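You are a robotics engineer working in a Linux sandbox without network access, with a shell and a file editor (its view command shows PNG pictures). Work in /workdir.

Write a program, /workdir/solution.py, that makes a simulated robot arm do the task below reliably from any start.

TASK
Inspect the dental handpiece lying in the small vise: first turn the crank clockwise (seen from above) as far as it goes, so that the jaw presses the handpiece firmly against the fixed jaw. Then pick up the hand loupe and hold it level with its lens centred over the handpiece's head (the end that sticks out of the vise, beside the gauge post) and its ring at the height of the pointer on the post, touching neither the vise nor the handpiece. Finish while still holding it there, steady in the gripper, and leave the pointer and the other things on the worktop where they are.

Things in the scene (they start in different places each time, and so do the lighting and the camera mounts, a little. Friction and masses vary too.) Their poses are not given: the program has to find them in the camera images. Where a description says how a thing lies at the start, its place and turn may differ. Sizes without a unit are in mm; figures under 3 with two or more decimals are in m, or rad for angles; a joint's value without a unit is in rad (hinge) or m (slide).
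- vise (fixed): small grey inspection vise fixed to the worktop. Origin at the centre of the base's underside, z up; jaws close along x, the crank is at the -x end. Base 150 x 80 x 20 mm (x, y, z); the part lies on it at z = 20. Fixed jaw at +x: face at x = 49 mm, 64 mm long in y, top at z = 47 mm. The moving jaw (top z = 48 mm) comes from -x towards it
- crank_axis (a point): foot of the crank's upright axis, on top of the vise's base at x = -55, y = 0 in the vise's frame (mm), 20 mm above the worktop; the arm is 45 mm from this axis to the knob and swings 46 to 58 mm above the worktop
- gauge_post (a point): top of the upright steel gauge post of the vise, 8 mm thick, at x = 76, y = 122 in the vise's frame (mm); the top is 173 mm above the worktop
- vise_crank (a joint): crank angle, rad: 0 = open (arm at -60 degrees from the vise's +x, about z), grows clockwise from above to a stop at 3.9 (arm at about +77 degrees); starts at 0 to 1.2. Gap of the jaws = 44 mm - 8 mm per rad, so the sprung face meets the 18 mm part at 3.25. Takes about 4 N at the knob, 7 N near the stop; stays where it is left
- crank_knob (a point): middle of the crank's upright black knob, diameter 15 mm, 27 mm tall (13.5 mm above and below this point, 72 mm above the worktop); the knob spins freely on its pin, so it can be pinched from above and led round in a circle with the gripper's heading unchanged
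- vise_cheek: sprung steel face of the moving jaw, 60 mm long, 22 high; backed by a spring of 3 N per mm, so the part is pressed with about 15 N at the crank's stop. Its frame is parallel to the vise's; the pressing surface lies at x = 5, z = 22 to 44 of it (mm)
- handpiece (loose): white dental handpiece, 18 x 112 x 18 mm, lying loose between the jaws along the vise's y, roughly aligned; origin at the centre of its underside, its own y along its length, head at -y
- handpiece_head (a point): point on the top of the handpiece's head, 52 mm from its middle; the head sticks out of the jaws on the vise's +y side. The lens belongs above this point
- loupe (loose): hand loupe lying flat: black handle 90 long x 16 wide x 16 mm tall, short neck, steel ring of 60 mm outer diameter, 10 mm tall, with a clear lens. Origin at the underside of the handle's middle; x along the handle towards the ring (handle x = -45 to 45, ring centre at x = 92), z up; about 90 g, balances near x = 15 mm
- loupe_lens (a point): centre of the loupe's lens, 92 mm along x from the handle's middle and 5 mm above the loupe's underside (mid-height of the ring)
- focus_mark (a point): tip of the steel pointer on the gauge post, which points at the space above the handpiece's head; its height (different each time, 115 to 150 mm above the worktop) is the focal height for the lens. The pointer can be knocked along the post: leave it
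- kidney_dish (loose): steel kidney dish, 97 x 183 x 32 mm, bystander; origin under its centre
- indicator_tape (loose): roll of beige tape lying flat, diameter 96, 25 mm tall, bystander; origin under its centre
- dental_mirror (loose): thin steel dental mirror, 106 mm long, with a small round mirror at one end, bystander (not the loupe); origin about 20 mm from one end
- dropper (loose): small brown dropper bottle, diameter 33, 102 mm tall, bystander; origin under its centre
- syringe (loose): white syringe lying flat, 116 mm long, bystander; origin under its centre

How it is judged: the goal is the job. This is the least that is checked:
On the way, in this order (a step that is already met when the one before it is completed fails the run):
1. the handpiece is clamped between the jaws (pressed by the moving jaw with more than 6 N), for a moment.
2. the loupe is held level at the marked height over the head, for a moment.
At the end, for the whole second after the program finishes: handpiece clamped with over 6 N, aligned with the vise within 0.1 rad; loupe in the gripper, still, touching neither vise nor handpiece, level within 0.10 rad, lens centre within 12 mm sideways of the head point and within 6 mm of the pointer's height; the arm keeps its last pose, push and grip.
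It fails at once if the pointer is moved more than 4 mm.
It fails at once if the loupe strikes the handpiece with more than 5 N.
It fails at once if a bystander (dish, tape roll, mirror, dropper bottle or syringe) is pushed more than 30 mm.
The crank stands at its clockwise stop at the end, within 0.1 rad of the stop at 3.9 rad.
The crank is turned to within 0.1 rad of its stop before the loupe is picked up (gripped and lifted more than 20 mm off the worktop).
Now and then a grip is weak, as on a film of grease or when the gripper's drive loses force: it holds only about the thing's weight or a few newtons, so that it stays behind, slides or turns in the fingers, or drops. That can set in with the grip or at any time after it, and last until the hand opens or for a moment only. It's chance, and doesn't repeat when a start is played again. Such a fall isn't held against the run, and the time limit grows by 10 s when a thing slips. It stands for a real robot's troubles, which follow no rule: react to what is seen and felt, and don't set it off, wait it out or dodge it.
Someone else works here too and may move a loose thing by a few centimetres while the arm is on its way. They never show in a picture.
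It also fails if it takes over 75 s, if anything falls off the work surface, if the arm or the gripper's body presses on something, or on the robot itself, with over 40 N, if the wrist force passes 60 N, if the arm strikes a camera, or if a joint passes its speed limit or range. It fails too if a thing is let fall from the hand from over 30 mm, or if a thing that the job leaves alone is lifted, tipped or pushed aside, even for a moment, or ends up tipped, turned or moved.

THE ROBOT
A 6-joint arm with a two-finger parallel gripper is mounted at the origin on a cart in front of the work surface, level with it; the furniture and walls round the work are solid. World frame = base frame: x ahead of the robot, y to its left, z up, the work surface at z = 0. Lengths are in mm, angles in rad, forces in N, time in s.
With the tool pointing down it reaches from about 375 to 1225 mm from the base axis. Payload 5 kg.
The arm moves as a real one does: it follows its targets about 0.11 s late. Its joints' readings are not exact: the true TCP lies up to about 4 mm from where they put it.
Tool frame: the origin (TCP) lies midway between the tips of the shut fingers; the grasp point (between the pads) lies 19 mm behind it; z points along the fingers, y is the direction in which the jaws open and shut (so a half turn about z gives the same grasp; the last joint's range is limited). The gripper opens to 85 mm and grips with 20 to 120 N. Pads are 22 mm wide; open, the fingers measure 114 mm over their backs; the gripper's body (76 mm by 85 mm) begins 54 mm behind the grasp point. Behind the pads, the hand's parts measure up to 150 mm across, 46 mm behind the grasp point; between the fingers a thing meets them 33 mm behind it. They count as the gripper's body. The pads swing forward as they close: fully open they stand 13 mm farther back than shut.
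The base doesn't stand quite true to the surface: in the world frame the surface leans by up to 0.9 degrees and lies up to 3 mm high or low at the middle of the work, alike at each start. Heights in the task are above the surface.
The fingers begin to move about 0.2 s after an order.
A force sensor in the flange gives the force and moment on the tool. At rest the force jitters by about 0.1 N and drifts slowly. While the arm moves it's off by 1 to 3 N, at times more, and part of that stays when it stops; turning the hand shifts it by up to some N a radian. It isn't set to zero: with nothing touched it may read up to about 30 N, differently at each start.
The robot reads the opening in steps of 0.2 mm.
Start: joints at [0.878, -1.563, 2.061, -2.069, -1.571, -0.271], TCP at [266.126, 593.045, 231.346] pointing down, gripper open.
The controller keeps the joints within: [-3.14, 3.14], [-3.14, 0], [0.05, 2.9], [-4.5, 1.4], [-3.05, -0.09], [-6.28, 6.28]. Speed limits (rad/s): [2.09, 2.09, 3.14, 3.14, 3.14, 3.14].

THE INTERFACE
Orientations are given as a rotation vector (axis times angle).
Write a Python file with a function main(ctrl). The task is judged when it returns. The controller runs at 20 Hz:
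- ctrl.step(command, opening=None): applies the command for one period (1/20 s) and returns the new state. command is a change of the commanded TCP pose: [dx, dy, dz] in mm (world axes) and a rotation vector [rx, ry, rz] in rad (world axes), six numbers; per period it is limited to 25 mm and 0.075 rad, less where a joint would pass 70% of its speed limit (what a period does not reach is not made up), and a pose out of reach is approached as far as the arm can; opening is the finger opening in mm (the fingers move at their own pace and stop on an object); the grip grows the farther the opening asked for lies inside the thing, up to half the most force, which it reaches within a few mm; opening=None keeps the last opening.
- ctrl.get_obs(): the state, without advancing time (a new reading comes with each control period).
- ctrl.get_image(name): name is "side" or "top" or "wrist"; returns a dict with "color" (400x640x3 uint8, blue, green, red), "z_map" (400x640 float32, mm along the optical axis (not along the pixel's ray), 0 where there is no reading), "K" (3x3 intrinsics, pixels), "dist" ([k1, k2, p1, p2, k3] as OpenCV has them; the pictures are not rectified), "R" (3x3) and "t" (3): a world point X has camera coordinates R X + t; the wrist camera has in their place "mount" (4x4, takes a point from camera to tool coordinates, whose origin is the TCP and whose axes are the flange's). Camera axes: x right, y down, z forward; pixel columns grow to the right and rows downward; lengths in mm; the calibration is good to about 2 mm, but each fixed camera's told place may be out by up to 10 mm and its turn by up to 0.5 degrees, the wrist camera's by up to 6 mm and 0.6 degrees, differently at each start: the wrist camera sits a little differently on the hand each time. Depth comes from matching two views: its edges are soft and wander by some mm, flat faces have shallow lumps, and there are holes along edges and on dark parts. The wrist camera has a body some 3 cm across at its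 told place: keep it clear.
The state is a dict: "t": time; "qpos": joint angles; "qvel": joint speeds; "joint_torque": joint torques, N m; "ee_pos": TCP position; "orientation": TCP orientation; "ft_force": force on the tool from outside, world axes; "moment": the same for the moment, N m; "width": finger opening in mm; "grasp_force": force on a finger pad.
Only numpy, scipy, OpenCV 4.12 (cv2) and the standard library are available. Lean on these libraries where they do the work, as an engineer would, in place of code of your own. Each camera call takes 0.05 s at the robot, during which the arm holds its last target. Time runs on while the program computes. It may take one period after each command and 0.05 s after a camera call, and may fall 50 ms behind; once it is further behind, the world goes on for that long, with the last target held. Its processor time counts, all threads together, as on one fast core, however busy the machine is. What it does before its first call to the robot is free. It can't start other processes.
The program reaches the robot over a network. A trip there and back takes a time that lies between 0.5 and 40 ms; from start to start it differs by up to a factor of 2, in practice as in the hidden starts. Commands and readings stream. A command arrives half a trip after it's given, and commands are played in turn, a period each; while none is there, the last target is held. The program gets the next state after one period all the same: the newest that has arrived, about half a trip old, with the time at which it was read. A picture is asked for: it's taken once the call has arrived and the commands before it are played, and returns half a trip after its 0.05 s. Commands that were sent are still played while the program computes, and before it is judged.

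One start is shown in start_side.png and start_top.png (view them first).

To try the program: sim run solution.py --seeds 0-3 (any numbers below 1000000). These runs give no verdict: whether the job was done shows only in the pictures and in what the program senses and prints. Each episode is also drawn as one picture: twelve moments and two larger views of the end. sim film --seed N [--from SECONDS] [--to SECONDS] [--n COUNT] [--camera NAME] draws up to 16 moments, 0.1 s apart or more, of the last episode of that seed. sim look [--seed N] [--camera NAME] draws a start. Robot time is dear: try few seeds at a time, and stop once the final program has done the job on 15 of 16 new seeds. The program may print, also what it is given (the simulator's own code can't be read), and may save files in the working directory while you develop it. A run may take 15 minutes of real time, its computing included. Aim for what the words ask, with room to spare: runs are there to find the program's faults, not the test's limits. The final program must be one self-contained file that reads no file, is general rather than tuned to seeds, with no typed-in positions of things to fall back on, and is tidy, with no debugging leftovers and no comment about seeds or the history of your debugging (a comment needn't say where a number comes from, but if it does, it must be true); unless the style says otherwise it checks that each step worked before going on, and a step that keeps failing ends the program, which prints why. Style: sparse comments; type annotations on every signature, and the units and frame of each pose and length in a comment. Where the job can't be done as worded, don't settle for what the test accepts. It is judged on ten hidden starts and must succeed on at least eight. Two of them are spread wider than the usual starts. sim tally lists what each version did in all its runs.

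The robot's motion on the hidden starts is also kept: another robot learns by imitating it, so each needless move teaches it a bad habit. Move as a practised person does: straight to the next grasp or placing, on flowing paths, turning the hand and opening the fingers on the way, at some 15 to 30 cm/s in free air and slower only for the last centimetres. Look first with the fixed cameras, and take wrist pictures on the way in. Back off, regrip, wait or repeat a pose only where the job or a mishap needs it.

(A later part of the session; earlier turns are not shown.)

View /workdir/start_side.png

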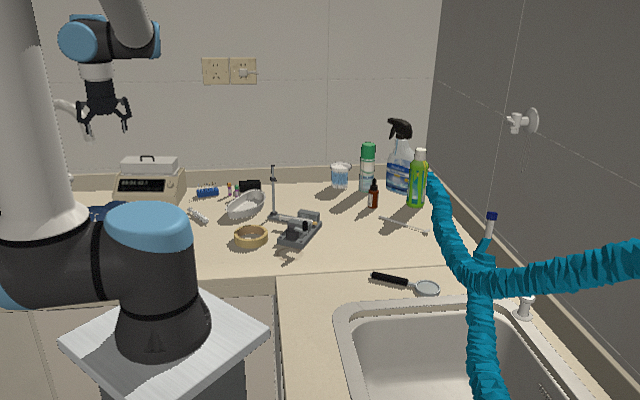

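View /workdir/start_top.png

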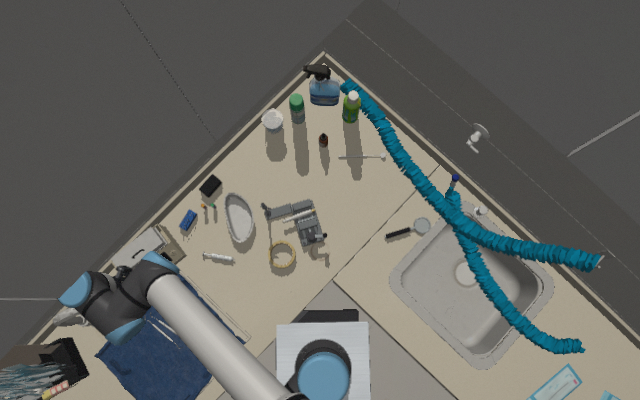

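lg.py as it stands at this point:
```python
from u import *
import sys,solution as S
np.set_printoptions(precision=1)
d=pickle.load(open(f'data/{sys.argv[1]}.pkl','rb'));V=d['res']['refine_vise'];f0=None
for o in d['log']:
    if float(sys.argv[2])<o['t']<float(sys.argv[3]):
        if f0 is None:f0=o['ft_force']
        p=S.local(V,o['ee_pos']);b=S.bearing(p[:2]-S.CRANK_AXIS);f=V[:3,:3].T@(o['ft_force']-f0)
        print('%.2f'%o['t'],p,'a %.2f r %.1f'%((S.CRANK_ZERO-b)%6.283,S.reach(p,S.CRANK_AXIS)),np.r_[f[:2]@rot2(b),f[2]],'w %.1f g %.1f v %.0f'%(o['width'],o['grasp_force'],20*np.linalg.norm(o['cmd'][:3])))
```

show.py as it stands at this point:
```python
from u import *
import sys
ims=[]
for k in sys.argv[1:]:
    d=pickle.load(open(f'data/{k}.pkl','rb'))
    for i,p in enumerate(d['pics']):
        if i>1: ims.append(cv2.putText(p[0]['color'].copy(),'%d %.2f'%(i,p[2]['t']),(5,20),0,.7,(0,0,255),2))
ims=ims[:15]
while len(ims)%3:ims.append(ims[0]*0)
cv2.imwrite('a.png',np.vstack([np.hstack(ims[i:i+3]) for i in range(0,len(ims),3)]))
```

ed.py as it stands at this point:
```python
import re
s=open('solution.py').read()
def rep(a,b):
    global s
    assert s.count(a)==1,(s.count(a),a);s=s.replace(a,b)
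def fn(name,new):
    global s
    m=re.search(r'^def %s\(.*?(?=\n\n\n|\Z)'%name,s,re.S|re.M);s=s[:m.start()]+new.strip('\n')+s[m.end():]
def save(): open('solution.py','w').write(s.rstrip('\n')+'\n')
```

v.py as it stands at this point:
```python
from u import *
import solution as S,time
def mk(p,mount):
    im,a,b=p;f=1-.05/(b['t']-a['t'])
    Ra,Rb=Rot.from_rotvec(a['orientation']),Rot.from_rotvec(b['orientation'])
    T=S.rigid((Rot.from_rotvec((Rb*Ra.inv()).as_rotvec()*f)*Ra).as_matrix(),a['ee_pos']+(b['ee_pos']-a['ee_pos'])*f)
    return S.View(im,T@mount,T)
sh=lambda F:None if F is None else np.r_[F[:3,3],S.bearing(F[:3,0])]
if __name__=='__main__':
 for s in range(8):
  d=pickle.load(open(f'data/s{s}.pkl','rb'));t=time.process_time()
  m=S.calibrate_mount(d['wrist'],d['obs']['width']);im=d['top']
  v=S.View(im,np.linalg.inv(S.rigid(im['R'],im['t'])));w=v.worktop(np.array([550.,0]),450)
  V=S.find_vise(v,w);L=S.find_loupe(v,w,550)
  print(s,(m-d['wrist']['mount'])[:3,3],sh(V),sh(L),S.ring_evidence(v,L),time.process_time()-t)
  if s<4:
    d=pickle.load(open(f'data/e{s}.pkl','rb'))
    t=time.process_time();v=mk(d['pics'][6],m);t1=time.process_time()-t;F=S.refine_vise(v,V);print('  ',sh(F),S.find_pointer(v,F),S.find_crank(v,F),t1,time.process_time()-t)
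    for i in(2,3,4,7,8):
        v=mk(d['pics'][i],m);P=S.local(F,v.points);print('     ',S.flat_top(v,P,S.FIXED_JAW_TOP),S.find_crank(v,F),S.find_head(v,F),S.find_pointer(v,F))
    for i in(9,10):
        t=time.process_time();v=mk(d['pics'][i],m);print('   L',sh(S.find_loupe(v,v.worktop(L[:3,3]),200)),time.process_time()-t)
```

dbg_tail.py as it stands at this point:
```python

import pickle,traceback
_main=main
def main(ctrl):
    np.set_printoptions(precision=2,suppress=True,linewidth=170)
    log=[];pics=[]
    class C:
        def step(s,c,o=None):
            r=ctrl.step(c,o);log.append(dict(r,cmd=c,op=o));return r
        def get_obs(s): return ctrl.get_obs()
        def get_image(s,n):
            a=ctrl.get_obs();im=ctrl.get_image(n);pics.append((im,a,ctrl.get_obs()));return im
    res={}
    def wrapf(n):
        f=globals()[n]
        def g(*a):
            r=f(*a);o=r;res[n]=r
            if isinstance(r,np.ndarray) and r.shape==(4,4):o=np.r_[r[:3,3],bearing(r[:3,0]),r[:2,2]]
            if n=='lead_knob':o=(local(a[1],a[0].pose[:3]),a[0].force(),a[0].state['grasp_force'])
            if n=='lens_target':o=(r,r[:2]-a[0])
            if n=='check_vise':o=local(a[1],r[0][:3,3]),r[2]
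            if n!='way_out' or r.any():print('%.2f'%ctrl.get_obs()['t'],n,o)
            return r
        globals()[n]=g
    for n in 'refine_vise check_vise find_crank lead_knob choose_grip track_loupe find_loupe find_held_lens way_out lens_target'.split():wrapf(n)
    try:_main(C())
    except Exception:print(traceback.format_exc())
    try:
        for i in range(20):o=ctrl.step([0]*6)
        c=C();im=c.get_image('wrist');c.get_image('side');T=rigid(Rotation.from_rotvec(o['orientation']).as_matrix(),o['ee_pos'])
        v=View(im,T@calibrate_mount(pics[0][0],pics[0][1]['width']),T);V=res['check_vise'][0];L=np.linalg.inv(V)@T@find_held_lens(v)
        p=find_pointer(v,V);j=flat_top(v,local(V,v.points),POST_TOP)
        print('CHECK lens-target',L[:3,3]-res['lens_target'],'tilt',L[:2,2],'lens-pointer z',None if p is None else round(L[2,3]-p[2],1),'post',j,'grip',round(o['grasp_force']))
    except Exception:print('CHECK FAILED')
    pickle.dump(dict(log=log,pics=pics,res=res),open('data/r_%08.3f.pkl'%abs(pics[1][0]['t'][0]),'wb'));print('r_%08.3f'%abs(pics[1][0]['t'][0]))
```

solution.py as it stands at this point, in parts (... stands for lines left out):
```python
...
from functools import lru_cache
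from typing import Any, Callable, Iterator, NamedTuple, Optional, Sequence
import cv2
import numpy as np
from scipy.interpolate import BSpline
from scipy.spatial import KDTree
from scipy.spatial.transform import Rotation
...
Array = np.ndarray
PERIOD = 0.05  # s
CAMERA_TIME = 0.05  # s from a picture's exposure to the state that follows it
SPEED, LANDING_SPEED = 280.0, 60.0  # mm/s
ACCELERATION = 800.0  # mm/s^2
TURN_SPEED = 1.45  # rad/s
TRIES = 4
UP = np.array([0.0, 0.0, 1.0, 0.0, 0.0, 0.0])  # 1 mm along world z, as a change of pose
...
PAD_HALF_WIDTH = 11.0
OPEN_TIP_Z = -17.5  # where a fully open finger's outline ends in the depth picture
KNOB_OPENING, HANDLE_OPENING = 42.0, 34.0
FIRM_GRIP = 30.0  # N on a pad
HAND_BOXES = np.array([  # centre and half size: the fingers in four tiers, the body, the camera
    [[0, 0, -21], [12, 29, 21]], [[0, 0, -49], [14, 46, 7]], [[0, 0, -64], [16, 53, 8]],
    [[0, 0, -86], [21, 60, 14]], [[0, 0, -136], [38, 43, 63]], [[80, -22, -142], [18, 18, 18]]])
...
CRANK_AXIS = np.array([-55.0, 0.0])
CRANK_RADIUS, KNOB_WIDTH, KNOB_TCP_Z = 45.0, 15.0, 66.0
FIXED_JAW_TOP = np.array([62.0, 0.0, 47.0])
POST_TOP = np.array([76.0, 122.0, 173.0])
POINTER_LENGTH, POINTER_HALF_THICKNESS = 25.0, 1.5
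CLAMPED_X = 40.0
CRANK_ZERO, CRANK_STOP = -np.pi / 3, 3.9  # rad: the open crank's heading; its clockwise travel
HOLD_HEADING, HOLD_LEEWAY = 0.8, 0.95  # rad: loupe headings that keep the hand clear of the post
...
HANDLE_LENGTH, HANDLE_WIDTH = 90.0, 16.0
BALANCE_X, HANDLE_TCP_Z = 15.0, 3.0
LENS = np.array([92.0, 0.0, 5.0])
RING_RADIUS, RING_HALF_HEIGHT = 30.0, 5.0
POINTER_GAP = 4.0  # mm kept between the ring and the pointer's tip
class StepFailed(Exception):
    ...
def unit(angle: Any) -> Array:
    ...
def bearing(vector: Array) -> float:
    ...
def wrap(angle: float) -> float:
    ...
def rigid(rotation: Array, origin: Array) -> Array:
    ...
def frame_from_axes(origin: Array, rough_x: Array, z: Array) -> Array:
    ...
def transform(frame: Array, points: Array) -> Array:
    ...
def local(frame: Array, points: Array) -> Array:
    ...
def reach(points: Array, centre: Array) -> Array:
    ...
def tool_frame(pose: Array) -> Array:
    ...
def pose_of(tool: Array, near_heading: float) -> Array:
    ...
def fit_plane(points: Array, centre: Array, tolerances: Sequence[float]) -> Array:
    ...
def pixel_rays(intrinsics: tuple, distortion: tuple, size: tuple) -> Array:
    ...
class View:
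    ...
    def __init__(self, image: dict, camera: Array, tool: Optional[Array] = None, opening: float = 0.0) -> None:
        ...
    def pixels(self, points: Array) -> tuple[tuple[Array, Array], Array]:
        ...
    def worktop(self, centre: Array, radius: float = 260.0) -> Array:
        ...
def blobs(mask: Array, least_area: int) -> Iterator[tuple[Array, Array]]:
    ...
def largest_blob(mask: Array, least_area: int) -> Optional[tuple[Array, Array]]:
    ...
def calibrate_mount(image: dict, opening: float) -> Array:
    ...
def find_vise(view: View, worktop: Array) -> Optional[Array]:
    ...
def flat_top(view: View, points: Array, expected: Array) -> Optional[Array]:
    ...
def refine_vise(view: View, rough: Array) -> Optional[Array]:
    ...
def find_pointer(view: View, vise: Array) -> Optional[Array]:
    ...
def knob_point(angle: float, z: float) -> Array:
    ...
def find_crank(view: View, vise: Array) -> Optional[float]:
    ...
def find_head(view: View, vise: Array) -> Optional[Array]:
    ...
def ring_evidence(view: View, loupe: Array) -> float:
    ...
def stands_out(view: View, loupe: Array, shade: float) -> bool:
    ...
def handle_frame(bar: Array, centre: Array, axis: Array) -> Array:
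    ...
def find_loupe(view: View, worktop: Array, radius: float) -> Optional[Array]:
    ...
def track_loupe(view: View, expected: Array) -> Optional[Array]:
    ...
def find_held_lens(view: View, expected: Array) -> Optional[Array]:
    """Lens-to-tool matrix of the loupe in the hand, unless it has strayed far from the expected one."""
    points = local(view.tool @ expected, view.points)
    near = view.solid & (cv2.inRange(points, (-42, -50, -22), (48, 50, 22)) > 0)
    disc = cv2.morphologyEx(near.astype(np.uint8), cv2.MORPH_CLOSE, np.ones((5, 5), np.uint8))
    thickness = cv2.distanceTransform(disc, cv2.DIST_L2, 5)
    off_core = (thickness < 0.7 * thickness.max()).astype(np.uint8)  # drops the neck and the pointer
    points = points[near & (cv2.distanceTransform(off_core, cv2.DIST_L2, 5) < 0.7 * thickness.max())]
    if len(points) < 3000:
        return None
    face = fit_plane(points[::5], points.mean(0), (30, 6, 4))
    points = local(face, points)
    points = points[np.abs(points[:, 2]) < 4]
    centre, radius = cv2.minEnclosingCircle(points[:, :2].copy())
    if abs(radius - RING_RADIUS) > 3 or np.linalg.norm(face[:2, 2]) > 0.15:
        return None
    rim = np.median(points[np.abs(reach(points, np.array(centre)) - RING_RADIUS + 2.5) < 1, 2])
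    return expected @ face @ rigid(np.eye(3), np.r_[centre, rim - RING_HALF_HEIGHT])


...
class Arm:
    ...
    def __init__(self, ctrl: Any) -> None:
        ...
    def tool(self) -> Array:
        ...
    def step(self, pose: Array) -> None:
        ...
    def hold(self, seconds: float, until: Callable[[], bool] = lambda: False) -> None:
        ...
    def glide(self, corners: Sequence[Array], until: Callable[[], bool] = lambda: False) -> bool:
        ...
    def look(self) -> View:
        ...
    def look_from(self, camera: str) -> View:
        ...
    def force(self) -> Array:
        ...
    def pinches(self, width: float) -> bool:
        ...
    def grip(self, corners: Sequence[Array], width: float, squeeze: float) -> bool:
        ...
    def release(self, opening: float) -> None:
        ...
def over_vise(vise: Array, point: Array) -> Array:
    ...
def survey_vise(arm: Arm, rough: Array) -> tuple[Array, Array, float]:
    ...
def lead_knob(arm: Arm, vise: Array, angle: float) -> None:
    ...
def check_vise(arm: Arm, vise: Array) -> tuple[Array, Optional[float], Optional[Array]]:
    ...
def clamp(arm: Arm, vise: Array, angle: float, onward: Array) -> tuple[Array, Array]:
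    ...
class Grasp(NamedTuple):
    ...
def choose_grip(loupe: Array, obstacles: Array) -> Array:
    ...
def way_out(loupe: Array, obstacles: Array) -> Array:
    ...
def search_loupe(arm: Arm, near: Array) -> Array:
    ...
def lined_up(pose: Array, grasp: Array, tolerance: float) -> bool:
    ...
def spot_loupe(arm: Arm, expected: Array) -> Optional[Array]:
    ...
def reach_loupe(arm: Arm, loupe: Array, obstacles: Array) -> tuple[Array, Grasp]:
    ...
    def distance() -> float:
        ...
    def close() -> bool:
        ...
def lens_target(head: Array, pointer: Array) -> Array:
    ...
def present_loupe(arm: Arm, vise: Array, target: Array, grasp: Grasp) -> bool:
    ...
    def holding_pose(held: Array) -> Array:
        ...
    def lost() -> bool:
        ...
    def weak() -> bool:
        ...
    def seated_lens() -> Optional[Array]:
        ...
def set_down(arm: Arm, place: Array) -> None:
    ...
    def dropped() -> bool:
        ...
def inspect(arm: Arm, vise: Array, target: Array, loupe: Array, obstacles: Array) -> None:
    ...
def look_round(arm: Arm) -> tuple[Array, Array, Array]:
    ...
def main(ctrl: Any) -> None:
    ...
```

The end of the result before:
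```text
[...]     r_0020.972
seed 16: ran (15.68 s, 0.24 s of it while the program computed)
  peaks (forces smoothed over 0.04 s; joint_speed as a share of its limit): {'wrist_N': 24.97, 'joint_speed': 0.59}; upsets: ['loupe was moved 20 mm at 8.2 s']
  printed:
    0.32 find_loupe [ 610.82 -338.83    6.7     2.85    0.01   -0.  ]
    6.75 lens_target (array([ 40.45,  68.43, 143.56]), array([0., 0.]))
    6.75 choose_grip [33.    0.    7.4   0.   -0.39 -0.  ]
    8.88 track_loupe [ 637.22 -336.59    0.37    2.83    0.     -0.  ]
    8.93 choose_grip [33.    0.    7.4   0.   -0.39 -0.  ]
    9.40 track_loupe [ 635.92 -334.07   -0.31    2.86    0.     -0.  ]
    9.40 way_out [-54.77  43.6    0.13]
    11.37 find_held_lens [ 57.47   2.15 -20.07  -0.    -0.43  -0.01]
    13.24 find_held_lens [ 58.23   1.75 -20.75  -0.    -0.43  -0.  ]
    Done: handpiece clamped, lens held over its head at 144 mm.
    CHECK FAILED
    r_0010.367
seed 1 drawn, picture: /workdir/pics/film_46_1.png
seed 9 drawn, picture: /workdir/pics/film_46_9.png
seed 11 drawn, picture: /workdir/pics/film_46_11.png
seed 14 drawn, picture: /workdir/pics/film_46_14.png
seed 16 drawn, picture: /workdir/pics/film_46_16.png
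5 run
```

```bash
cd /workdir; sed -i "s/T@find_held_lens(v)/T@find_held_lens(v,res['find_held_lens'])/" dbg_tail.py; python3 lg.py r_0020.972 8.5 11.4 | awk 'NR%2'; python3 lg.py r_0010.367 9.3 11.2 | awk 'NR%2'; python3 show.py r_0010.367
```

View /workdir/pics/film_46_16.png

```bash
cd /workdir; cat solution.py | sed -n '/the arm$/,$p'
```

```text
8.53 [  32.5 -222.7   49.1] a 0.15 r 239.2 [0. 0. 0.] w 34.0 g 0.0 v 175
8.63 [  32.9 -224.    39.6] a 0.15 r 240.6 [-0.2 -0.   2. ] w 34.0 g 0.0 v 129
8.73 [  32.8 -224.7   26.8] a 0.15 r 241.2 [0.2 1.5 2. ] w 34.0 g 0.0 v 104
8.83 [  32.7 -224.8   14.9] a 0.15 r 241.3 [-0.4  1.   2.2] w 34.0 g 0.0 v 63
8.93 [  32.5 -224.7    6.4] a 0.15 r 241.2 [-0.4  0.7  0.8] w 34.0 g 0.0 v 0
9.03 [  32.5 -224.8    3.2] a 0.15 r 241.2 [-0.3  1.   1.6] w 31.5 g 0.0 v 0
9.13 [  32.6 -224.9    2.8] a 0.15 r 241.4 [-0.   0.4  1.9] w 16.9 g 0.0 v 0
9.23 [  32.8 -225.1    3.1] a 0.15 r 241.7 [-0.4  0.9  5.8] w 14.2 g 61.4 v 20
9.33 [  32.4 -224.2    3.2] a 0.15 r 240.6 [0.9 0.5 1.9] w 14.2 g 60.9 v 100
9.43 [  29.7 -218.5    4.2] a 0.15 r 234.4 [1.3 0.8 0.2] w 15.5 g 15.1 v 99
9.53 [  26.  -210.5    7.5] a 0.16 r 225.5 [-1.7  1.3  1. ] w 15.8 g 7.5 v 0
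9.63 [  24.9 -208.     9.1] a 0.16 r 222.8 [-0.3  0.9  1.6] w 15.8 g 6.9 v 0
9.73 [  24.8 -207.6    9.4] a 0.16 r 222.4 [-0.2  0.4  2.2] w 25.3 g 0.0 v 0
9.83 [  24.7 -207.5    9.5] a 0.16 r 222.3 [-0.2  0.5  1.5] w 34.0 g 0.0 v 59
9.93 [  24.5 -207.4   12.5] a 0.16 r 222.1 [-0.5  0.5  0.3] w 34.0 g 0.0 v 140
10.03 [  24.4 -207.4   22.2] a 0.16 r 222.0 [-0.1  0.7 -0.4] w 34.0 g 0.0 v 210
10.13 [  24.3 -207.7   39.1] a 0.16 r 222.3 [0.2 0.4 1.1] w 34.0 g 0.0 v 140
10.23 [  24.2 -208.9   55.9] a 0.16 r 223.4 [-0.7  0.3  2.2] w 34.0 g 0.0 v 59
10.33 [  23.6 -210.8   65.7] a 0.17 r 225.0 [-0.1  0.9  2.4] w 34.0 g 0.0 v 69
10.43 [  22.8 -213.3   65.4] a 0.17 r 227.0 [0.3 0.7 3. ] w 34.0 g 0.0 v 150
10.61 [  21.6 -215.4   51.7] a 0.18 r 228.6 [-0.3  0.4  4. ] w 34.0 g 0.0 v 196
10.71 [  21.8 -217.1   38.6] a 0.18 r 230.2 [0.2 1.3 2.1] w 34.0 g 0.0 v 136
10.81 [  21.7 -217.8   23.1] a 0.19 r 230.9 [0.3 0.8 1.4] w 34.0 g 0.0 v 91
10.91 [  21.7 -218.1   11.6] a 0.19 r 231.2 [-0.9  0.9  2.4] w 34.0 g 0.0 v 37
11.01 [  21.7 -218.1    4.7] a 0.19 r 231.2 [-0.5  1.6  1.3] w 34.0 g 0.0 v 0
11.11 [  21.7 -218.2    2.9] a 0.19 r 231.3 [-0.3  0.7  1.6] w 24.4 g 0.0 v 0
11.21 [  22.  -218.4    3. ] a 0.18 r 231.6 [-1.5  1.   5.4] w 14.2 g 61.2 v 0
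11.31 [  21.9 -218.3    3.1] a 0.18 r 231.5 [-0.2  0.4  0. ] w 14.2 g 60.5 v 54
9.33 [ 157.4 -391.6   68.1] a 0.03 r 445.5 [0. 0. 0.] w 34.0 g 0.0 v 191
9.50 [ 163.2 -395.6   50.9] a 0.02 r 451.8 [-0.3  0.1 -0.6] w 34.0 g 0.0 v 129
9.60 [ 164.6 -396.4   39.5] a 0.02 r 453.2 [-0.   0.9 -1.5] w 34.0 g 0.0 v 128
9.70 [ 164.5 -396.3   27.7] a 0.02 r 453.0 [-0.8 -0.2 -1.9] w 34.0 g 0.0 v 104
9.80 [ 164.2 -396.    16.3] a 0.02 r 452.7 [-0.1  1.  -2.2] w 34.0 g 0.0 v 61
9.90 [ 164.1 -395.9    8.5] a 0.02 r 452.5 [-0.1  0.9 -2.2] w 34.0 g 0.0 v 0
10.00 [ 164.1 -395.9    5.7] a 0.02 r 452.5 [-0.1  0.8 -2.4] w 30.4 g 0.0 v 0
10.10 [ 164.2 -395.9    5.4] a 0.02 r 452.6 [ 0.3 -0.5  0.6] w 15.8 g 8.7 v 0
10.20 [ 164.4 -396.1    5.6] a 0.02 r 452.8 [-0.4  0.7  1. ] w 13.8 g 59.7 v 27
10.30 [ 163.2 -395.4    5.6] a 0.02 r 451.6 [ 1.2  1.4 -1.5] w 13.8 g 59.4 v 100
10.40 [ 157.3 -391.8    5.8] a 0.03 r 445.7 [ 1.   1.3 -4.1] w 13.8 g 59.3 v 180
10.50 [ 145.  -384.4    6.5] a 0.04 r 433.3 [ 1.2  1.1 -2.8] w 13.8 g 59.3 v 220
10.60 [ 128.1 -374.     7.9] a 0.07 r 416.4 [-0.2  0.6 -2.8] w 13.8 g 59.3 v 140
10.70 [ 113.9 -365.1    9.9] a 0.09 r 402.3 [-0.4  0.9 -3.3] w 13.8 g 59.3 v 59
10.80 [ 106.3 -360.5   12.9] a 0.10 r 394.9 [-1.6 -0.1 -3.1] w 13.8 g 59.3 v 87
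10.90 [ 104.4 -359.4   19.3] a 0.11 r 393.2 [-0.9  0.3 -3.3] w 13.8 g 59.3 v 167
11.00 [ 104.1 -359.3   32.4] a 0.11 r 393.0 [-0.6  1.2 -5. ] w 13.8 g 59.2 v 247
11.10 [ 104.  -359.4   53.2] a 0.11 r 393.0 [ 0.6  0.4 -4.5] w 13.8 g 59.3 v 221
```

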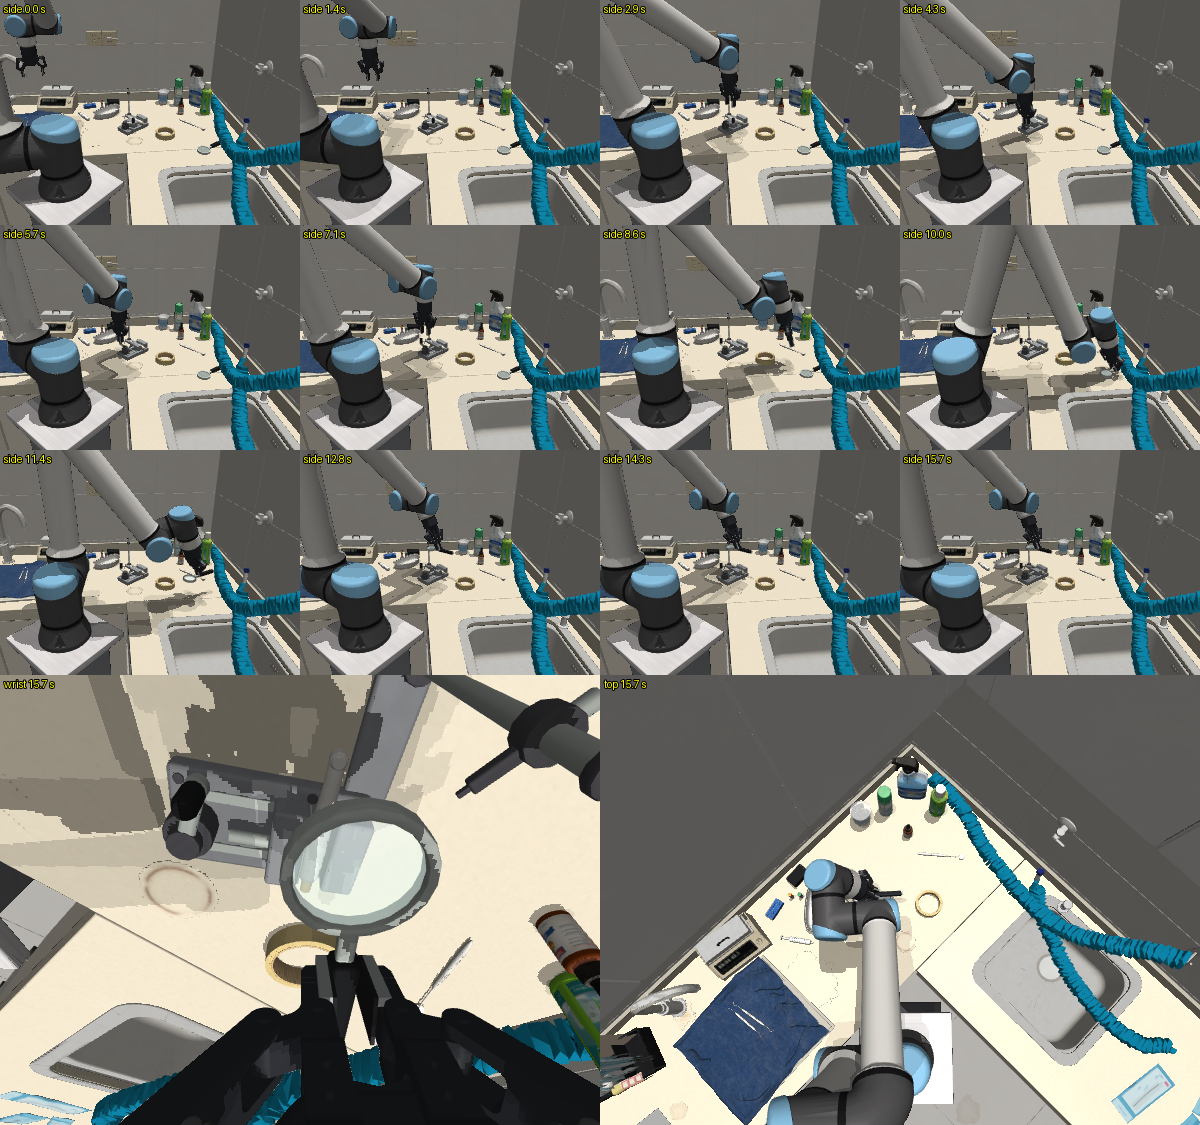

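```text
# ---------------------------------------------------------------- the arm

class Arm:
    """Streams smooth paths. pose is the commanded pose and velocity its rate of change per s."""

    def __init__(self, ctrl: Any) -> None:
        self.ctrl = ctrl
        self.state = ctrl.get_obs()
        self.pose = pose_of(self.tool(), 0.0)
        self.velocity = np.zeros(6)
        self.tare = self.state["ft_force"]
        self.opening: Optional[float] = None  # mm, sent with each command
        self.mount = calibrate_mount(ctrl.get_image("wrist"), self.state["width"])

    def tool(self) -> Array:
        """The measured tool frame."""
        return rigid(Rotation.from_rotvec(self.state["orientation"]).as_matrix(), self.state["ee_pos"])

    def step(self, pose: Array) -> None:
        turn = Rotation.from_matrix(tool_frame(pose)[:3, :3] @ tool_frame(self.pose)[:3, :3].T)
        self.state = self.ctrl.step(np.r_[pose[:3] - self.pose[:3], turn.as_rotvec()], self.opening)
        self.pose, self.velocity = pose, (pose - self.pose) / PERIOD

    def hold(self, seconds: float, until: Callable[[], bool] = lambda: False) -> None:
        for _ in range(round(seconds / PERIOD)):
            if until():
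                return
            self.step(self.pose)

    def glide(self, corners: Sequence[Array], until: Callable[[], bool] = lambda: False) -> bool:
        """Sweep on from the present motion, rounding the corner poses, to rest at the last one.

        Returns False, still moving, if until() comes true on the way.
        """
        pace = np.linalg.norm(self.velocity[:3])
        room = np.linalg.norm((corners[0] - self.pose)[:3])
        lead = [self.pose + min(0.12, 0.5 * room / pace) * self.velocity] if pace > 30 else []
        control = np.array([self.pose, *lead, *corners])
        degree = min(2, len(control) - 1)
        knots = np.r_[[0] * degree, np.linspace(0, 1, len(control) - degree + 1), [1] * degree]
        path = BSpline(knots, control, degree)(np.linspace(0, 1, 300))

        scale = np.repeat([1.0, SPEED / TURN_SPEED], 3)
        moves = np.diff(path, axis=0) * scale
        lengths = np.linalg.norm(moves.reshape(-1, 2, 3), axis=2).max(1) + 1e-9
        along = np.r_[0, np.cumsum(lengths)]
        bend = np.linalg.norm(np.diff(moves / lengths[:, None], axis=0), axis=1) / lengths[1:]
        entry = np.linalg.norm((self.velocity * scale).reshape(2, 3), axis=1).max()
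        limit = np.r_[entry, np.sqrt(1.5 * ACCELERATION / (bend + 1e-9)), 0]
        limit = np.minimum(limit, np.minimum(SPEED, LANDING_SPEED + 4 * (along[-1] - along))) ** 2
        gain = 2 * ACCELERATION * along
        speeding_up = np.minimum.accumulate(limit - gain) + gain
        braking = np.minimum.accumulate((limit + gain)[::-1])[::-1] - gain
        speed = np.sqrt(np.maximum(np.minimum(speeding_up, braking), 1e-6))
        times = np.r_[0, np.cumsum(2 * lengths / (speed[:-1] + speed[1:]))]

        for time in np.arange(PERIOD, times[-1] + PERIOD, PERIOD):
            self.step(np.array([np.interp(time, times, coordinate) for coordinate in path.T]))
            if until():
                return False
        return True

    def look(self) -> View:
        """A wrist view, which may be taken on the move."""
        self.state = self.ctrl.get_obs()
        start, before = self.state["t"], pose_of(self.tool(), self.pose[3])
        image = self.ctrl.get_image("wrist")
        self.state = self.ctrl.get_obs()
        after = pose_of(self.tool(), self.pose[3])
        tool = tool_frame(after + (before - after) * CAMERA_TIME / max(self.state["t"] - start, CAMERA_TIME))
        return View(image, tool @ self.mount, tool, self.state["width"])

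    def look_from(self, camera: str) -> View:
        image = self.ctrl.get_image(camera)
        return View(image, np.linalg.inv(rigid(image["R"], image["t"])))

    def force(self) -> Array:
        """Force on the tool since the last grip: N, world axes."""
        return self.state["ft_force"] - self.tare

    def pinches(self, width: float) -> bool:
        """Whether the fingers press on something of this width (mm)."""
        return abs(self.state["width"] - width) < 3 and self.state["grasp_force"] > 6

    def grip(self, corners: Sequence[Array], width: float, squeeze: float) -> bool:
        """Come down past the corner poses and close on a thing of this width, less squeeze (mm)."""
        self.glide(corners, lambda: np.linalg.norm((self.pose - corners[-1])[:3]) < 8)
        self.opening = width - squeeze  # the fingers are slow to start
        self.glide(corners[-1:])
        self.hold(0.1)
        self.tare = self.state["ft_force"]
        self.hold(0.8, lambda: self.pinches(width))
        return self.pinches(width)

    def release(self, opening: float) -> None:
        """Open to this width (mm), waiting only until the fingers have let go."""
        self.opening = opening
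        self.hold(0.8, lambda: self.state["width"] > 21)


# ---------------------------------------------------------------- clamping the handpiece

def over_vise(vise: Array, point: Array) -> Array:
    """Pose at a point (mm, vise frame), with the camera on the side of the jaws."""
    return np.r_[transform(vise, np.asarray(point, float)), bearing(vise[:3, 0]), 0.0, 0.0]


def survey_vise(arm: Arm, rough: Array) -> tuple[Array, Array, float]:
    """Look on the way to the crank: the vise's frame, the pointer's tip (mm, vise frame), the crank angle."""
    viewpoint = over_vise(rough, [-20, 70, 210])
    arm.opening = KNOB_OPENING
    arm.glide([over_vise(rough, point) for point in ([-20, 130, 225], [-20, 20, 205], [-55, -40, 130])],
              lambda: local(rough, arm.state["ee_pos"])[1] < 95)
    for attempt in range(TRIES):
        view = arm.look()
        vise = refine_vise(view, rough)
        if vise is not None:
            pointer, angle = find_pointer(view, vise), find_crank(view, vise)
            if pointer is not None and angle is not None:
                return vise, pointer, angle
        arm.glide([viewpoint + np.r_[25 * unit(2.0 * attempt), 20, 0, 0, 0]])
    raise StepFailed("the vise's jaw, post, pointer and knob could not all be made out")


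def lead_knob(arm: Arm, vise: Array, angle: float) -> None:
    """Lead the pinched knob from this crank angle (rad) until it stops or is lost, yielding radially."""
    stiffness = 9.0  # N/mm of the hand, sideways
    gives = [np.zeros(3)] * 3  # shift of the circle in each period: mm, vise frame
    rate = 0.0  # rad/s
    while angle < CRANK_STOP + 0.3 and arm.state["grasp_force"] > 1 and np.linalg.norm(arm.force()) < 40:
        force = vise[:3, :3].T @ arm.force()
        outward = np.r_[unit(bearing(local(vise, arm.state["ee_pos"])[:2] - CRANK_AXIS)), 0.0]
        radial, drag = force @ outward, np.cross(outward, force)[2]
        if angle > CRANK_STOP - 0.05 and drag > 11:
            break
        not_yet_felt = (gives[-1] - gives[-3]) @ outward
        gives.append(gives[-1] + 0.45 * (radial / stiffness - not_yet_felt) * outward)
        braking = np.sqrt(0.3 ** 2 + 13 * max(CRANK_STOP - 0.08 - angle, 0))
        rate = min(rate + 0.5, braking, float(np.interp(abs(radial), [12, 26], [2.5, 0.4])))
        angle += rate * PERIOD
        arm.step(over_vise(vise, knob_point(angle, KNOB_TCP_Z) + gives[-1]))
    arm.step(np.r_[arm.state["ee_pos"][:2], arm.pose[2:]])  # stop pushing where the hand is now


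def check_vise(arm: Arm, vise: Array) -> tuple[Array, Optional[float], Optional[Array]]:
    """Look again: the vise's frame set right by its fixed jaw, the crank angle and find_head's point."""
    view = arm.look()
    jaw = flat_top(view, local(vise, view.points), FIXED_JAW_TOP)
    if jaw is not None and reach(jaw, FIXED_JAW_TOP) < 5:
        vise = vise @ rigid(np.eye(3), np.r_[jaw - FIXED_JAW_TOP[:2], 0.0])
    return vise, find_crank(view, vise), find_head(view, vise)


def clamp(arm: Arm, vise: Array, angle: float, onward: Array) -> tuple[Array, Array]:
    """Turn the crank from this angle (rad) to its stop and set off for the onward pose.

    Returns the vise's frame and the head point (x, y: mm, vise frame) as last seen.
    """
    at_stop = CRANK_STOP - 0.06
    for _ in range(TRIES):
        knob = over_vise(vise, knob_point(angle, KNOB_TCP_Z))
        if arm.grip([knob + 55 * UP, knob + 20 * UP, knob], KNOB_WIDTH, 1.3):
            lead_knob(arm, vise, angle)
        arm.release(KNOB_OPENING)
        arm.glide([arm.pose + 30 * UP, arm.pose + 70 * UP, onward], lambda: arm.pose[2] > knob[2] + 30)
        vise, angle, head = check_vise(arm, vise)
        if angle is None or (angle > at_stop and head is None):
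            arm.glide([over_vise(vise, [-55, 0, 170])])
            vise, angle, head = check_vise(arm, vise)
        if angle is None:
            raise StepFailed("the crank's knob is not to be seen")
        if angle > at_stop:
            if head is None:
                raise StepFailed("the handpiece does not lie squarely in the jaws")
            return vise, head
        print(f"The crank stands at {angle:.2f} rad, short of its stop: taking the knob again.")
    raise StepFailed("the crank could not be turned to its stop")


# ---------------------------------------------------------------- holding the loupe

class Grasp(NamedTuple):
    pose: Array
    free: Array  # the pose beside it from which the loupe can be lifted straight up
    lens: Array  # lens-to-tool matrix, mm


def choose_grip(loupe: Array, obstacles: Array) -> Array:
    """Tool-to-loupe matrix, camera over the lens: upright at the balance point, if the obstacles allow.

    obstacles are points: mm, world frame.
    """
    near = local(loupe, obstacles)
    near = near[reach(near, np.zeros(2)) < 160]
    options = [(shift, lean) for shift in (0, 10, 18, -10, -20, -30, -40) for lean in (0, 0.2, -0.2, 0.4, -0.4)]
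    best, best_room = np.eye(4), -np.inf
    for shift, lean in sorted(options, key=lambda option: abs(option[0]) + 60 * abs(option[1])):
        grip = tool_frame(np.array([BALANCE_X + shift, 0, HANDLE_TCP_Z + PAD_HALF_WIDTH * abs(lean), 0, lean, 0]))
        points = (near - grip[:3, 3]) @ grip[:3, :3]
        room = (np.abs(points[:, None] - HAND_BOXES[:, 0]) - HAND_BOXES[:, 1]).max(2).min(initial=np.inf)
        if room > best_room + 1:
            best, best_room = grip, room
        if best_room > 5:
            break
    return best


def way_out(loupe: Array, obstacles: Array) -> Array:
    """Shortest level shift that draws the loupe from under the obstacle points; both in mm, world frame."""
    near = local(loupe, obstacles)
    tree = KDTree(near[(reach(near, LENS / 2) < 250) & (near[:, 2] > HANDLE_WIDTH), :2])
    discs = np.array([[-40.0, 0.0], [-20.0, 0.0], [BALANCE_X, 0.0], [40.0, 0.0], LENS[:2]])  # mm, loupe frame
    radii = np.array([HANDLE_WIDTH / 2] * 4 + [RING_RADIUS])
    for distance in range(0, 130, 10):
        shifts = distance * unit(np.arange(16) * np.pi / 8)
        room = (tree.query(shifts[:, None] + discs)[0] - radii).min(1)
        if room.max() > (15 if distance else 8):
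            return loupe[:3, :2] @ shifts[room.argmax()]
    return np.zeros(3)


def search_loupe(arm: Arm, near: Array) -> Array:
    """Rise over a point (mm, world) for a wider view, and return the loupe's frame."""
    for attempt in range(TRIES):
        aside = 50 * unit(arm.pose[3] + np.pi + 2.0 * attempt)
        arm.glide([arm.pose + 60 * UP * (attempt == 0), np.r_[near[:2] + aside, 230.0, arm.pose[3], 0.0, 0.0]])
        view = arm.look()
        loupe = find_loupe(view, view.worktop(near), 300)
        if loupe is not None:
            return loupe
    raise StepFailed("the loupe is not to be seen")


def lined_up(pose: Array, grasp: Array, tolerance: float) -> bool:
    """Whether a pose is above the grasp pose, and turned like it, within tolerance (mm) along the handle."""
    return max(reach(pose, grasp), abs(pose[3] - grasp[3]) * HANDLE_LENGTH / 2) < tolerance


def spot_loupe(arm: Arm, expected: Array) -> Optional[Array]:
    """The loupe's frame, if a wrist view shows it near the expected frame."""
    view = arm.look()
    loupe = track_loupe(view, expected)
    return loupe if loupe is not None else find_loupe(view, view.worktop(expected[:3, 3]), 90)


def reach_loupe(arm: Arm, loupe: Array, obstacles: Array) -> tuple[Array, Grasp]:
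    """Get just above the handle, looking on the way in case it was moved: the loupe's frame and its grasp."""
    arm.opening = HANDLE_OPENING
    grip = choose_grip(loupe, obstacles)
    goal = pose_of(loupe @ grip, arm.pose[3])

    def distance() -> float:
        return float(np.linalg.norm((arm.pose - goal)[:3]))

    def close() -> bool:
        return distance() < 50 and lined_up(arm.pose, goal, 6)

    for _ in range(2 * TRIES):
        far = reach(arm.pose, goal) > 100
        if far:
            arm.glide([goal + 130 * UP, goal], lambda: distance() < 100)
        elif not close():
            rise = [arm.pose + 60 * UP] if arm.pose[2] < goal[2] + 25 else []
            arm.glide([*rise, goal + 65 * UP, goal], close)
        seen = spot_loupe(arm, loupe)
        if seen is None and far:
            continue
        if seen is None:
            seen = search_loupe(arm, goal[:3])
        if reach(seen[:3, 3], loupe[:3, 3]) > 8:
            grip = choose_grip(seen, obstacles)
        loupe, goal = seen, pose_of(seen @ grip, goal[3])
        if distance() < 60 and lined_up(arm.pose, goal, 12):
            free = goal + np.r_[way_out(loupe, obstacles), 0, 0, 0]
            return loupe, Grasp(goal, free, np.linalg.inv(grip) @ rigid(np.eye(3), LENS))
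    raise StepFailed("the loupe's place could not be confirmed from close by")


def lens_target(head: Array, pointer: Array) -> Array:
    """Where the lens belongs (mm, vise frame): over the head, but with the ring just clear of the pointer."""
    crowding = RING_RADIUS + POINTER_GAP - reach(pointer, head)
    return np.r_[head + np.clip(crowding, 0, 8) * unit(bearing(head - pointer[:2])), pointer[2]]


def present_loupe(arm: Arm, vise: Array, target: Array, grasp: Grasp) -> bool:
    """Carry the gripped loupe until its lens is seen steady at target (mm, vise frame).

    Returns False as soon as it has to be gripped again.
    """
    off_middle = wrap(arm.pose[3] - bearing(vise[:3, 0]) - HOLD_HEADING)
    heading = arm.pose[3] - off_middle + np.clip(off_middle, -HOLD_LEEWAY, HOLD_LEEWAY)
    wanted = frame_from_axes(transform(vise, target), np.r_[unit(heading), 0.0], vise[:3, 2])
    run_in = 45 * np.r_[vise[:3, :2] @ unit(bearing(target - POST_TOP)), 0, 0, 0]  # mm, world

    def holding_pose(held: Array) -> Array:
        return pose_of(wanted @ np.linalg.inv(held), heading)

    def lost() -> bool:
        return abs(arm.state["width"] - HANDLE_WIDTH) > 4

    def weak() -> bool:
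        return lost() or arm.state["grasp_force"] < FIRM_GRIP

    def seated_lens() -> Optional[Array]:
        return None if lost() else find_held_lens(arm.look(), grasp.lens)

    free, goal = grasp.free, holding_pose(grasp.lens)
    draw_out = [free + 3 * UP, free + 15 * UP] if reach(free, arm.pose) > 1 else []
    arm.hold(0.15, lambda: not weak())
    if not weak():
        arm.glide([*draw_out, free + 135 * UP, goal + run_in, goal], lambda: weak() or arm.pose[2] > free[2] + 105)
    lens = None if weak() else seated_lens()
    if lens is None:
        return False
    arm.glide([holding_pose(lens) + run_in, holding_pose(lens)], lost)
    for _ in range(TRIES):
        arm.hold(0.25, lost)
        earlier, lens = lens, seated_lens()
        if lens is None:
            return False
        if np.linalg.norm((lens - earlier)[:3, 3]) < 1.2 and np.linalg.norm((lens - earlier)[:3, 2]) < 0.025:
            return True
        arm.glide([holding_pose(lens)])
    return False


def set_down(arm: Arm, place: Array) -> None:
    """Take a slipping loupe back to the pose it was lifted from, unless it falls first, and let go."""
    def dropped() -> bool:
        return arm.state["width"] < HANDLE_WIDTH - 4

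    low = place + 8 * UP  # it may have slid down in the fingers
    if not dropped() and arm.pose[2] > low[2]:
        arm.glide([np.r_[low[:2], arm.pose[2], low[3:]], low], lambda: dropped() or arm.force()[2] > 10)
    arm.release(HANDLE_OPENING)


def inspect(arm: Arm, vise: Array, target: Array, loupe: Array, obstacles: Array) -> None:
    """Pick up the loupe, last seen at this frame, and hold its lens at target (mm, vise frame)."""
    for _ in range(TRIES):
        loupe, grasp = reach_loupe(arm, loupe, obstacles)
        halfway = grasp.pose + (arm.pose[2] - grasp.pose[2]) / 2 * UP
        if arm.grip([halfway, grasp.pose], HANDLE_WIDTH, 10) and present_loupe(arm, vise, target, grasp):
            return
        print("The loupe is not firm in the fingers: taking it again.")
        set_down(arm, grasp.free)
        if arm.pose[2] < grasp.pose[2] + 50:
            loupe = rigid(np.eye(3), np.r_[(arm.pose - grasp.pose)[:2], 0.0]) @ loupe
        else:
            loupe = search_loupe(arm, arm.pose[:3])
    raise StepFailed("the loupe keeps slipping from the fingers")


def look_round(arm: Arm) -> tuple[Array, Array, Array]:
    """From the top camera: rough frames of the vise and the loupe, and points on tall things (mm, world)."""
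    for _ in range(TRIES):
        view = arm.look_from("top")
        worktop = view.worktop(np.median(view.points[180:220, 300:340], (0, 1)), 450)
        vise, loupe = find_vise(view, worktop), find_loupe(view, worktop, 520)
        if vise is not None and loupe is not None:
            height = local(worktop, view.points)[..., 2]
            return vise, loupe, view.points[view.solid & (height > 30) & (height < 250)]
    raise StepFailed(f"the top camera does not show the {'vise' if vise is None else 'loupe'}")


def main(ctrl: Any) -> None:
    try:
        arm = Arm(ctrl)
        rough_vise, loupe, obstacles = look_round(arm)
        vise, pointer, angle = survey_vise(arm, rough_vise)
        top_correction = rigid(np.eye(3), vise[:3, 3] - rough_vise[:3, 3])
        loupe, obstacles = top_correction @ loupe, transform(top_correction, obstacles)
        knob = transform(vise, knob_point(angle, KNOB_TCP_Z))
        obstacles = obstacles[reach(obstacles, knob) > 22]  # the knob is about to be turned away
        over_loupe = pose_of(loupe @ tool_frame(130 * UP), arm.pose[3])
        vise, head = clamp(arm, vise, angle, over_loupe)
        inspect(arm, vise, lens_target(head, pointer), loupe, obstacles)
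        print(f"Done: handpiece clamped, lens held over its head at {pointer[2]:.0f} mm.")
    except StepFailed as failure:
        print(f"Stopped: {failure}.")
```

```bash
cd /workdir; python3 - <<'E'
from ed import *
rep("(0, 10, 18, -10, -20, -30, -40)","(0, 10, 18, -10, -20)")
rep("aside, 230.0,","aside, 200.0,")
fn('lined_up','''
def lined_up(pose: Array, grasp: Array, tolerance: float) -> bool:
    """Whether a pose is over the grasp pose within tolerance (mm) across the handle; along it matters less."""
    along, across = np.abs(unit([grasp[3], grasp[3] + np.pi / 2]) @ (pose - grasp)[:2])
    return max(along / 2.5, across, abs(pose[3] - grasp[3]) * HANDLE_LENGTH / 2) < tolerance
''')
rep('''        arm.glide([np.r_[low[:2], arm.pose[2], low[3:]], low], lambda: dropped() or arm.force()[2] > 10)
''','''        corners = [np.r_[low[:2], arm.pose[2], low[3:]], low]
        if reach(arm.pose, low) > 60:  # it may be dangling: go high over the vise
            corners = [0.9 * arm.pose + 0.1 * corners[0] + 55 * UP, corners[0] + 55 * UP, low]
        arm.glide(corners, lambda: dropped() or arm.force()[2] > 10)
''')
rep('''until: Callable[[], bool] = lambda: False) -> bool:
        """Sweep on''','''until: Callable[[], bool] = lambda: False) -> None:
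        """Sweep on''')
rep("Returns False, still moving, if","Returns early, still moving, if")
rep('''                return False
        return True

    def look(''','''                return

    def look(''')
rep("(30, 6, 4))","(30, 6, 4, 2.5, 2))")
save()
E
cat > v7.py <<'E'
from v import *
import glob
np.set_printoptions(precision=3);R=[]
for f in sorted(glob.glob('data/r_*')):
    d=pickle.load(open(f,'rb'));p=d['pics'];m=S.calibrate_mount(p[0][0],p[0][1]['width'])
    v=mk(p[-2],m);R.append(v.worktop(v.tool[:3,3])[:3,3])
    if f[7:15] in('0010.367','0024.409','0025.822'):
        e=d['res']['find_held_lens'];n=S.find_held_lens(v,e);print(e[:3,2:].T.ravel(),n[:3,2:].T.ravel())
R=np.array(R);A=np.c_[R[:,:2],np.ones(len(R))];c=np.linalg.lstsq(A,R[:,2],rcond=None)[0];print(c,(R[:,2]-A@c).round(1))
E
python3 v7.py
python3 - <<'E'
s=open('/workdir/dbg_tail.py').read()
s=s.replace("            r=ctrl.step(c,o)","""            if o is not None and 13<o<14:
                res['n']=res.get('n',0)+1
                if 24<res['n']<34:o=30
            if o is not None and o<7:
                res['m']=res.get('m',0)+1
                if 10<res['m']<19:o=25
            r=ctrl.step(c,o)""")
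open('/workdir/fault_tail.py','w').write(s)
E
cat solution.py fault_tail.py > fault.py; sim run fault.py --seeds 20-21
```

```text
[ -0.427  -0.005  -0.904  58.233   1.746 -20.753] [ -0.435  -0.002  -0.9    56.902   2.771 -19.081]
[ -0.233  -0.     -0.973  58.707   1.168 -11.072] [ -0.227   0.001  -0.974  59.013   0.334 -11.385]
[-0.01  -0.002 -1.    76.859  1.158 -2.403] [-0.009  0.001 -1.    76.71   1.102 -2.414]
[-0.007  0.006  6.736] [-0.2 -0.2  0.2 -0.   0.8 -0.2 -0.6  0.4  0.2  0.6 -0.2 -0.2  0.9 -0.6 -0.1  0.7 -0.2 -0.3 -0.5 -0.6]
seed 20: stopped at 12.37 s: the force at the wrist passed 60 N (12.37 s, 0.17 s of it while the program computed)
  peaks (forces smoothed over 0.04 s; joint_speed as a share of its limit): {'wrist_N': 60.77, 'joint_speed': 0.34}; upsets: ['loupe was moved 26 mm at 9.1 s']
  printed:
    0.32 find_loupe [ 532.89 -299.24    5.61    0.85    0.01    0.  ]
    2.30 refine_vise [505.49 119.81   4.56   0.02   0.01  -0.01]
    2.30 find_crank 0.8297778611263482
    4.90 lead_knob (array([-68.4 ,  41.48,  65.87]), array([-0.34,  0.58, -0.27]), 0.0)
    5.28 find_crank 3.1515663915664334
    5.28 check_vise (array([ 0.,  0., -0.]), array([40.24, 67.19]))
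    The crank stands at 3.15 rad, short of its stop: taking the knob again.
    7.38 lead_knob (array([-43.14,  43.19,  65.97]), array([-22.24,   6.69,  20.77]), 17.71474071778357)
    8.06 find_crank 3.9082503137235003
    8.06 check_vise (array([ 0.68, -0.21, -0.  ]), array([40.8 , 68.43]))
    8.06 lens_target (array([ 40.8 ,  68.43, 130.77]), array([0., 0.]))
    8.06 choose_grip [15.  0.  3.  0.  0. -0.]
    9.74 track_loupe [ 512.1  -276.72    1.82    0.85    0.01   -0.  ]
    9.74 choose_grip [15.  0.  3.  0.  0. -0.]
    10.18 track_loupe [ 512.1  -276.72    1.06    0.85    0.01    0.  ]
    The loupe is not firm in the fingers: taking it again.
    12.07 choose_grip [15.  0.  3.  0.  0. -0.]
    12.16 track_loupe [ 509.57 -270.5     1.02    0.88    0.01   -0.  ]
seed 21: ran (19.09 s, 0.17 s of it while the program computed)
  peaks (forces smoothed over 0.04 s; joint_speed as a share of its limit): {'wrist_N': 22.53, 'joint_speed': 0.3}
  printed:
    0.32 find_loupe [ 546.26 -360.95    7.09    0.53   -0.     -0.01]
    2.44 refine_vise [590.72 135.39   3.92  -0.33   0.     0.  ]
    2.44 find_crank 1.124734513346988
    5.04 lead_knob (array([-76.35,  38.61,  65.93]), array([-0.07,  0.83,  0.75]), 0.0)
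    5.42 find_crank 3.0036655700126964
    5.42 check_vise (array([ 0.,  0., -0.]), array([39.35, 76.92]))
    The crank stands at 3.00 rad, short of its stop: taking the knob again.
    7.58 lead_knob (array([-44.  ,  43.02,  65.99]), array([-14.57,  10.86,  12.24]), 17.481721916701645)
    8.26 find_crank 3.8938602058538434
    8.26 check_vise (array([ 0.7 , -0.84, -0.  ]), array([40.32, 77.59]))
    8.26 lens_target (array([ 39.04,  76.15, 139.44]), array([-1.29, -1.44]))
    8.26 choose_grip [15.  0.  3.  0.  0. -0.]
    10.34 track_loupe [ 538.27 -378.12    0.25    0.53    0.      0.  ]
    10.82 track_loupe [ 536.9  -377.75   -0.77    0.51    0.01    0.  ]
    10.82 way_out [-24.46  43.61  -0.01]
    The loupe is not firm in the fingers: taking it again.
    11.93 choose_grip [25.   0.   5.2 -0.   0.2 -0. ]
    12.01 track_loupe [ 522.4  -351.89   -0.27    0.47    0.      0.  ]
    12.01 choose_grip [15.  0.  3.  0.  0. -0.]
    12.79 track_loupe [ 520.59 -346.08   -0.65    0.54    0.      0.  ]
    14.43 find_held_lens [75.    0.8  -2.4  -0.   -0.01 -0.  ]
    16.61 find_held_lens [75.29  1.19 -2.38  0.   -0.01  0.  ]
    Done: handpiece clamped, lens held over its head at 139 mm.
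    17.77 find_held_lens [75.11  0.82 -2.44  0.   -0.   -0.  ]
    CHECK lens-target [ 0.01  0.05 -0.05] tilt [-0.  0.] lens-pointer z 0.6 post None grip 61
    r_0004.023
seed 20 drawn, picture: /workdir/pics/film_48_20.png
seed 21 drawn, picture: /workdir/pics/film_48_21.png
2 run
```

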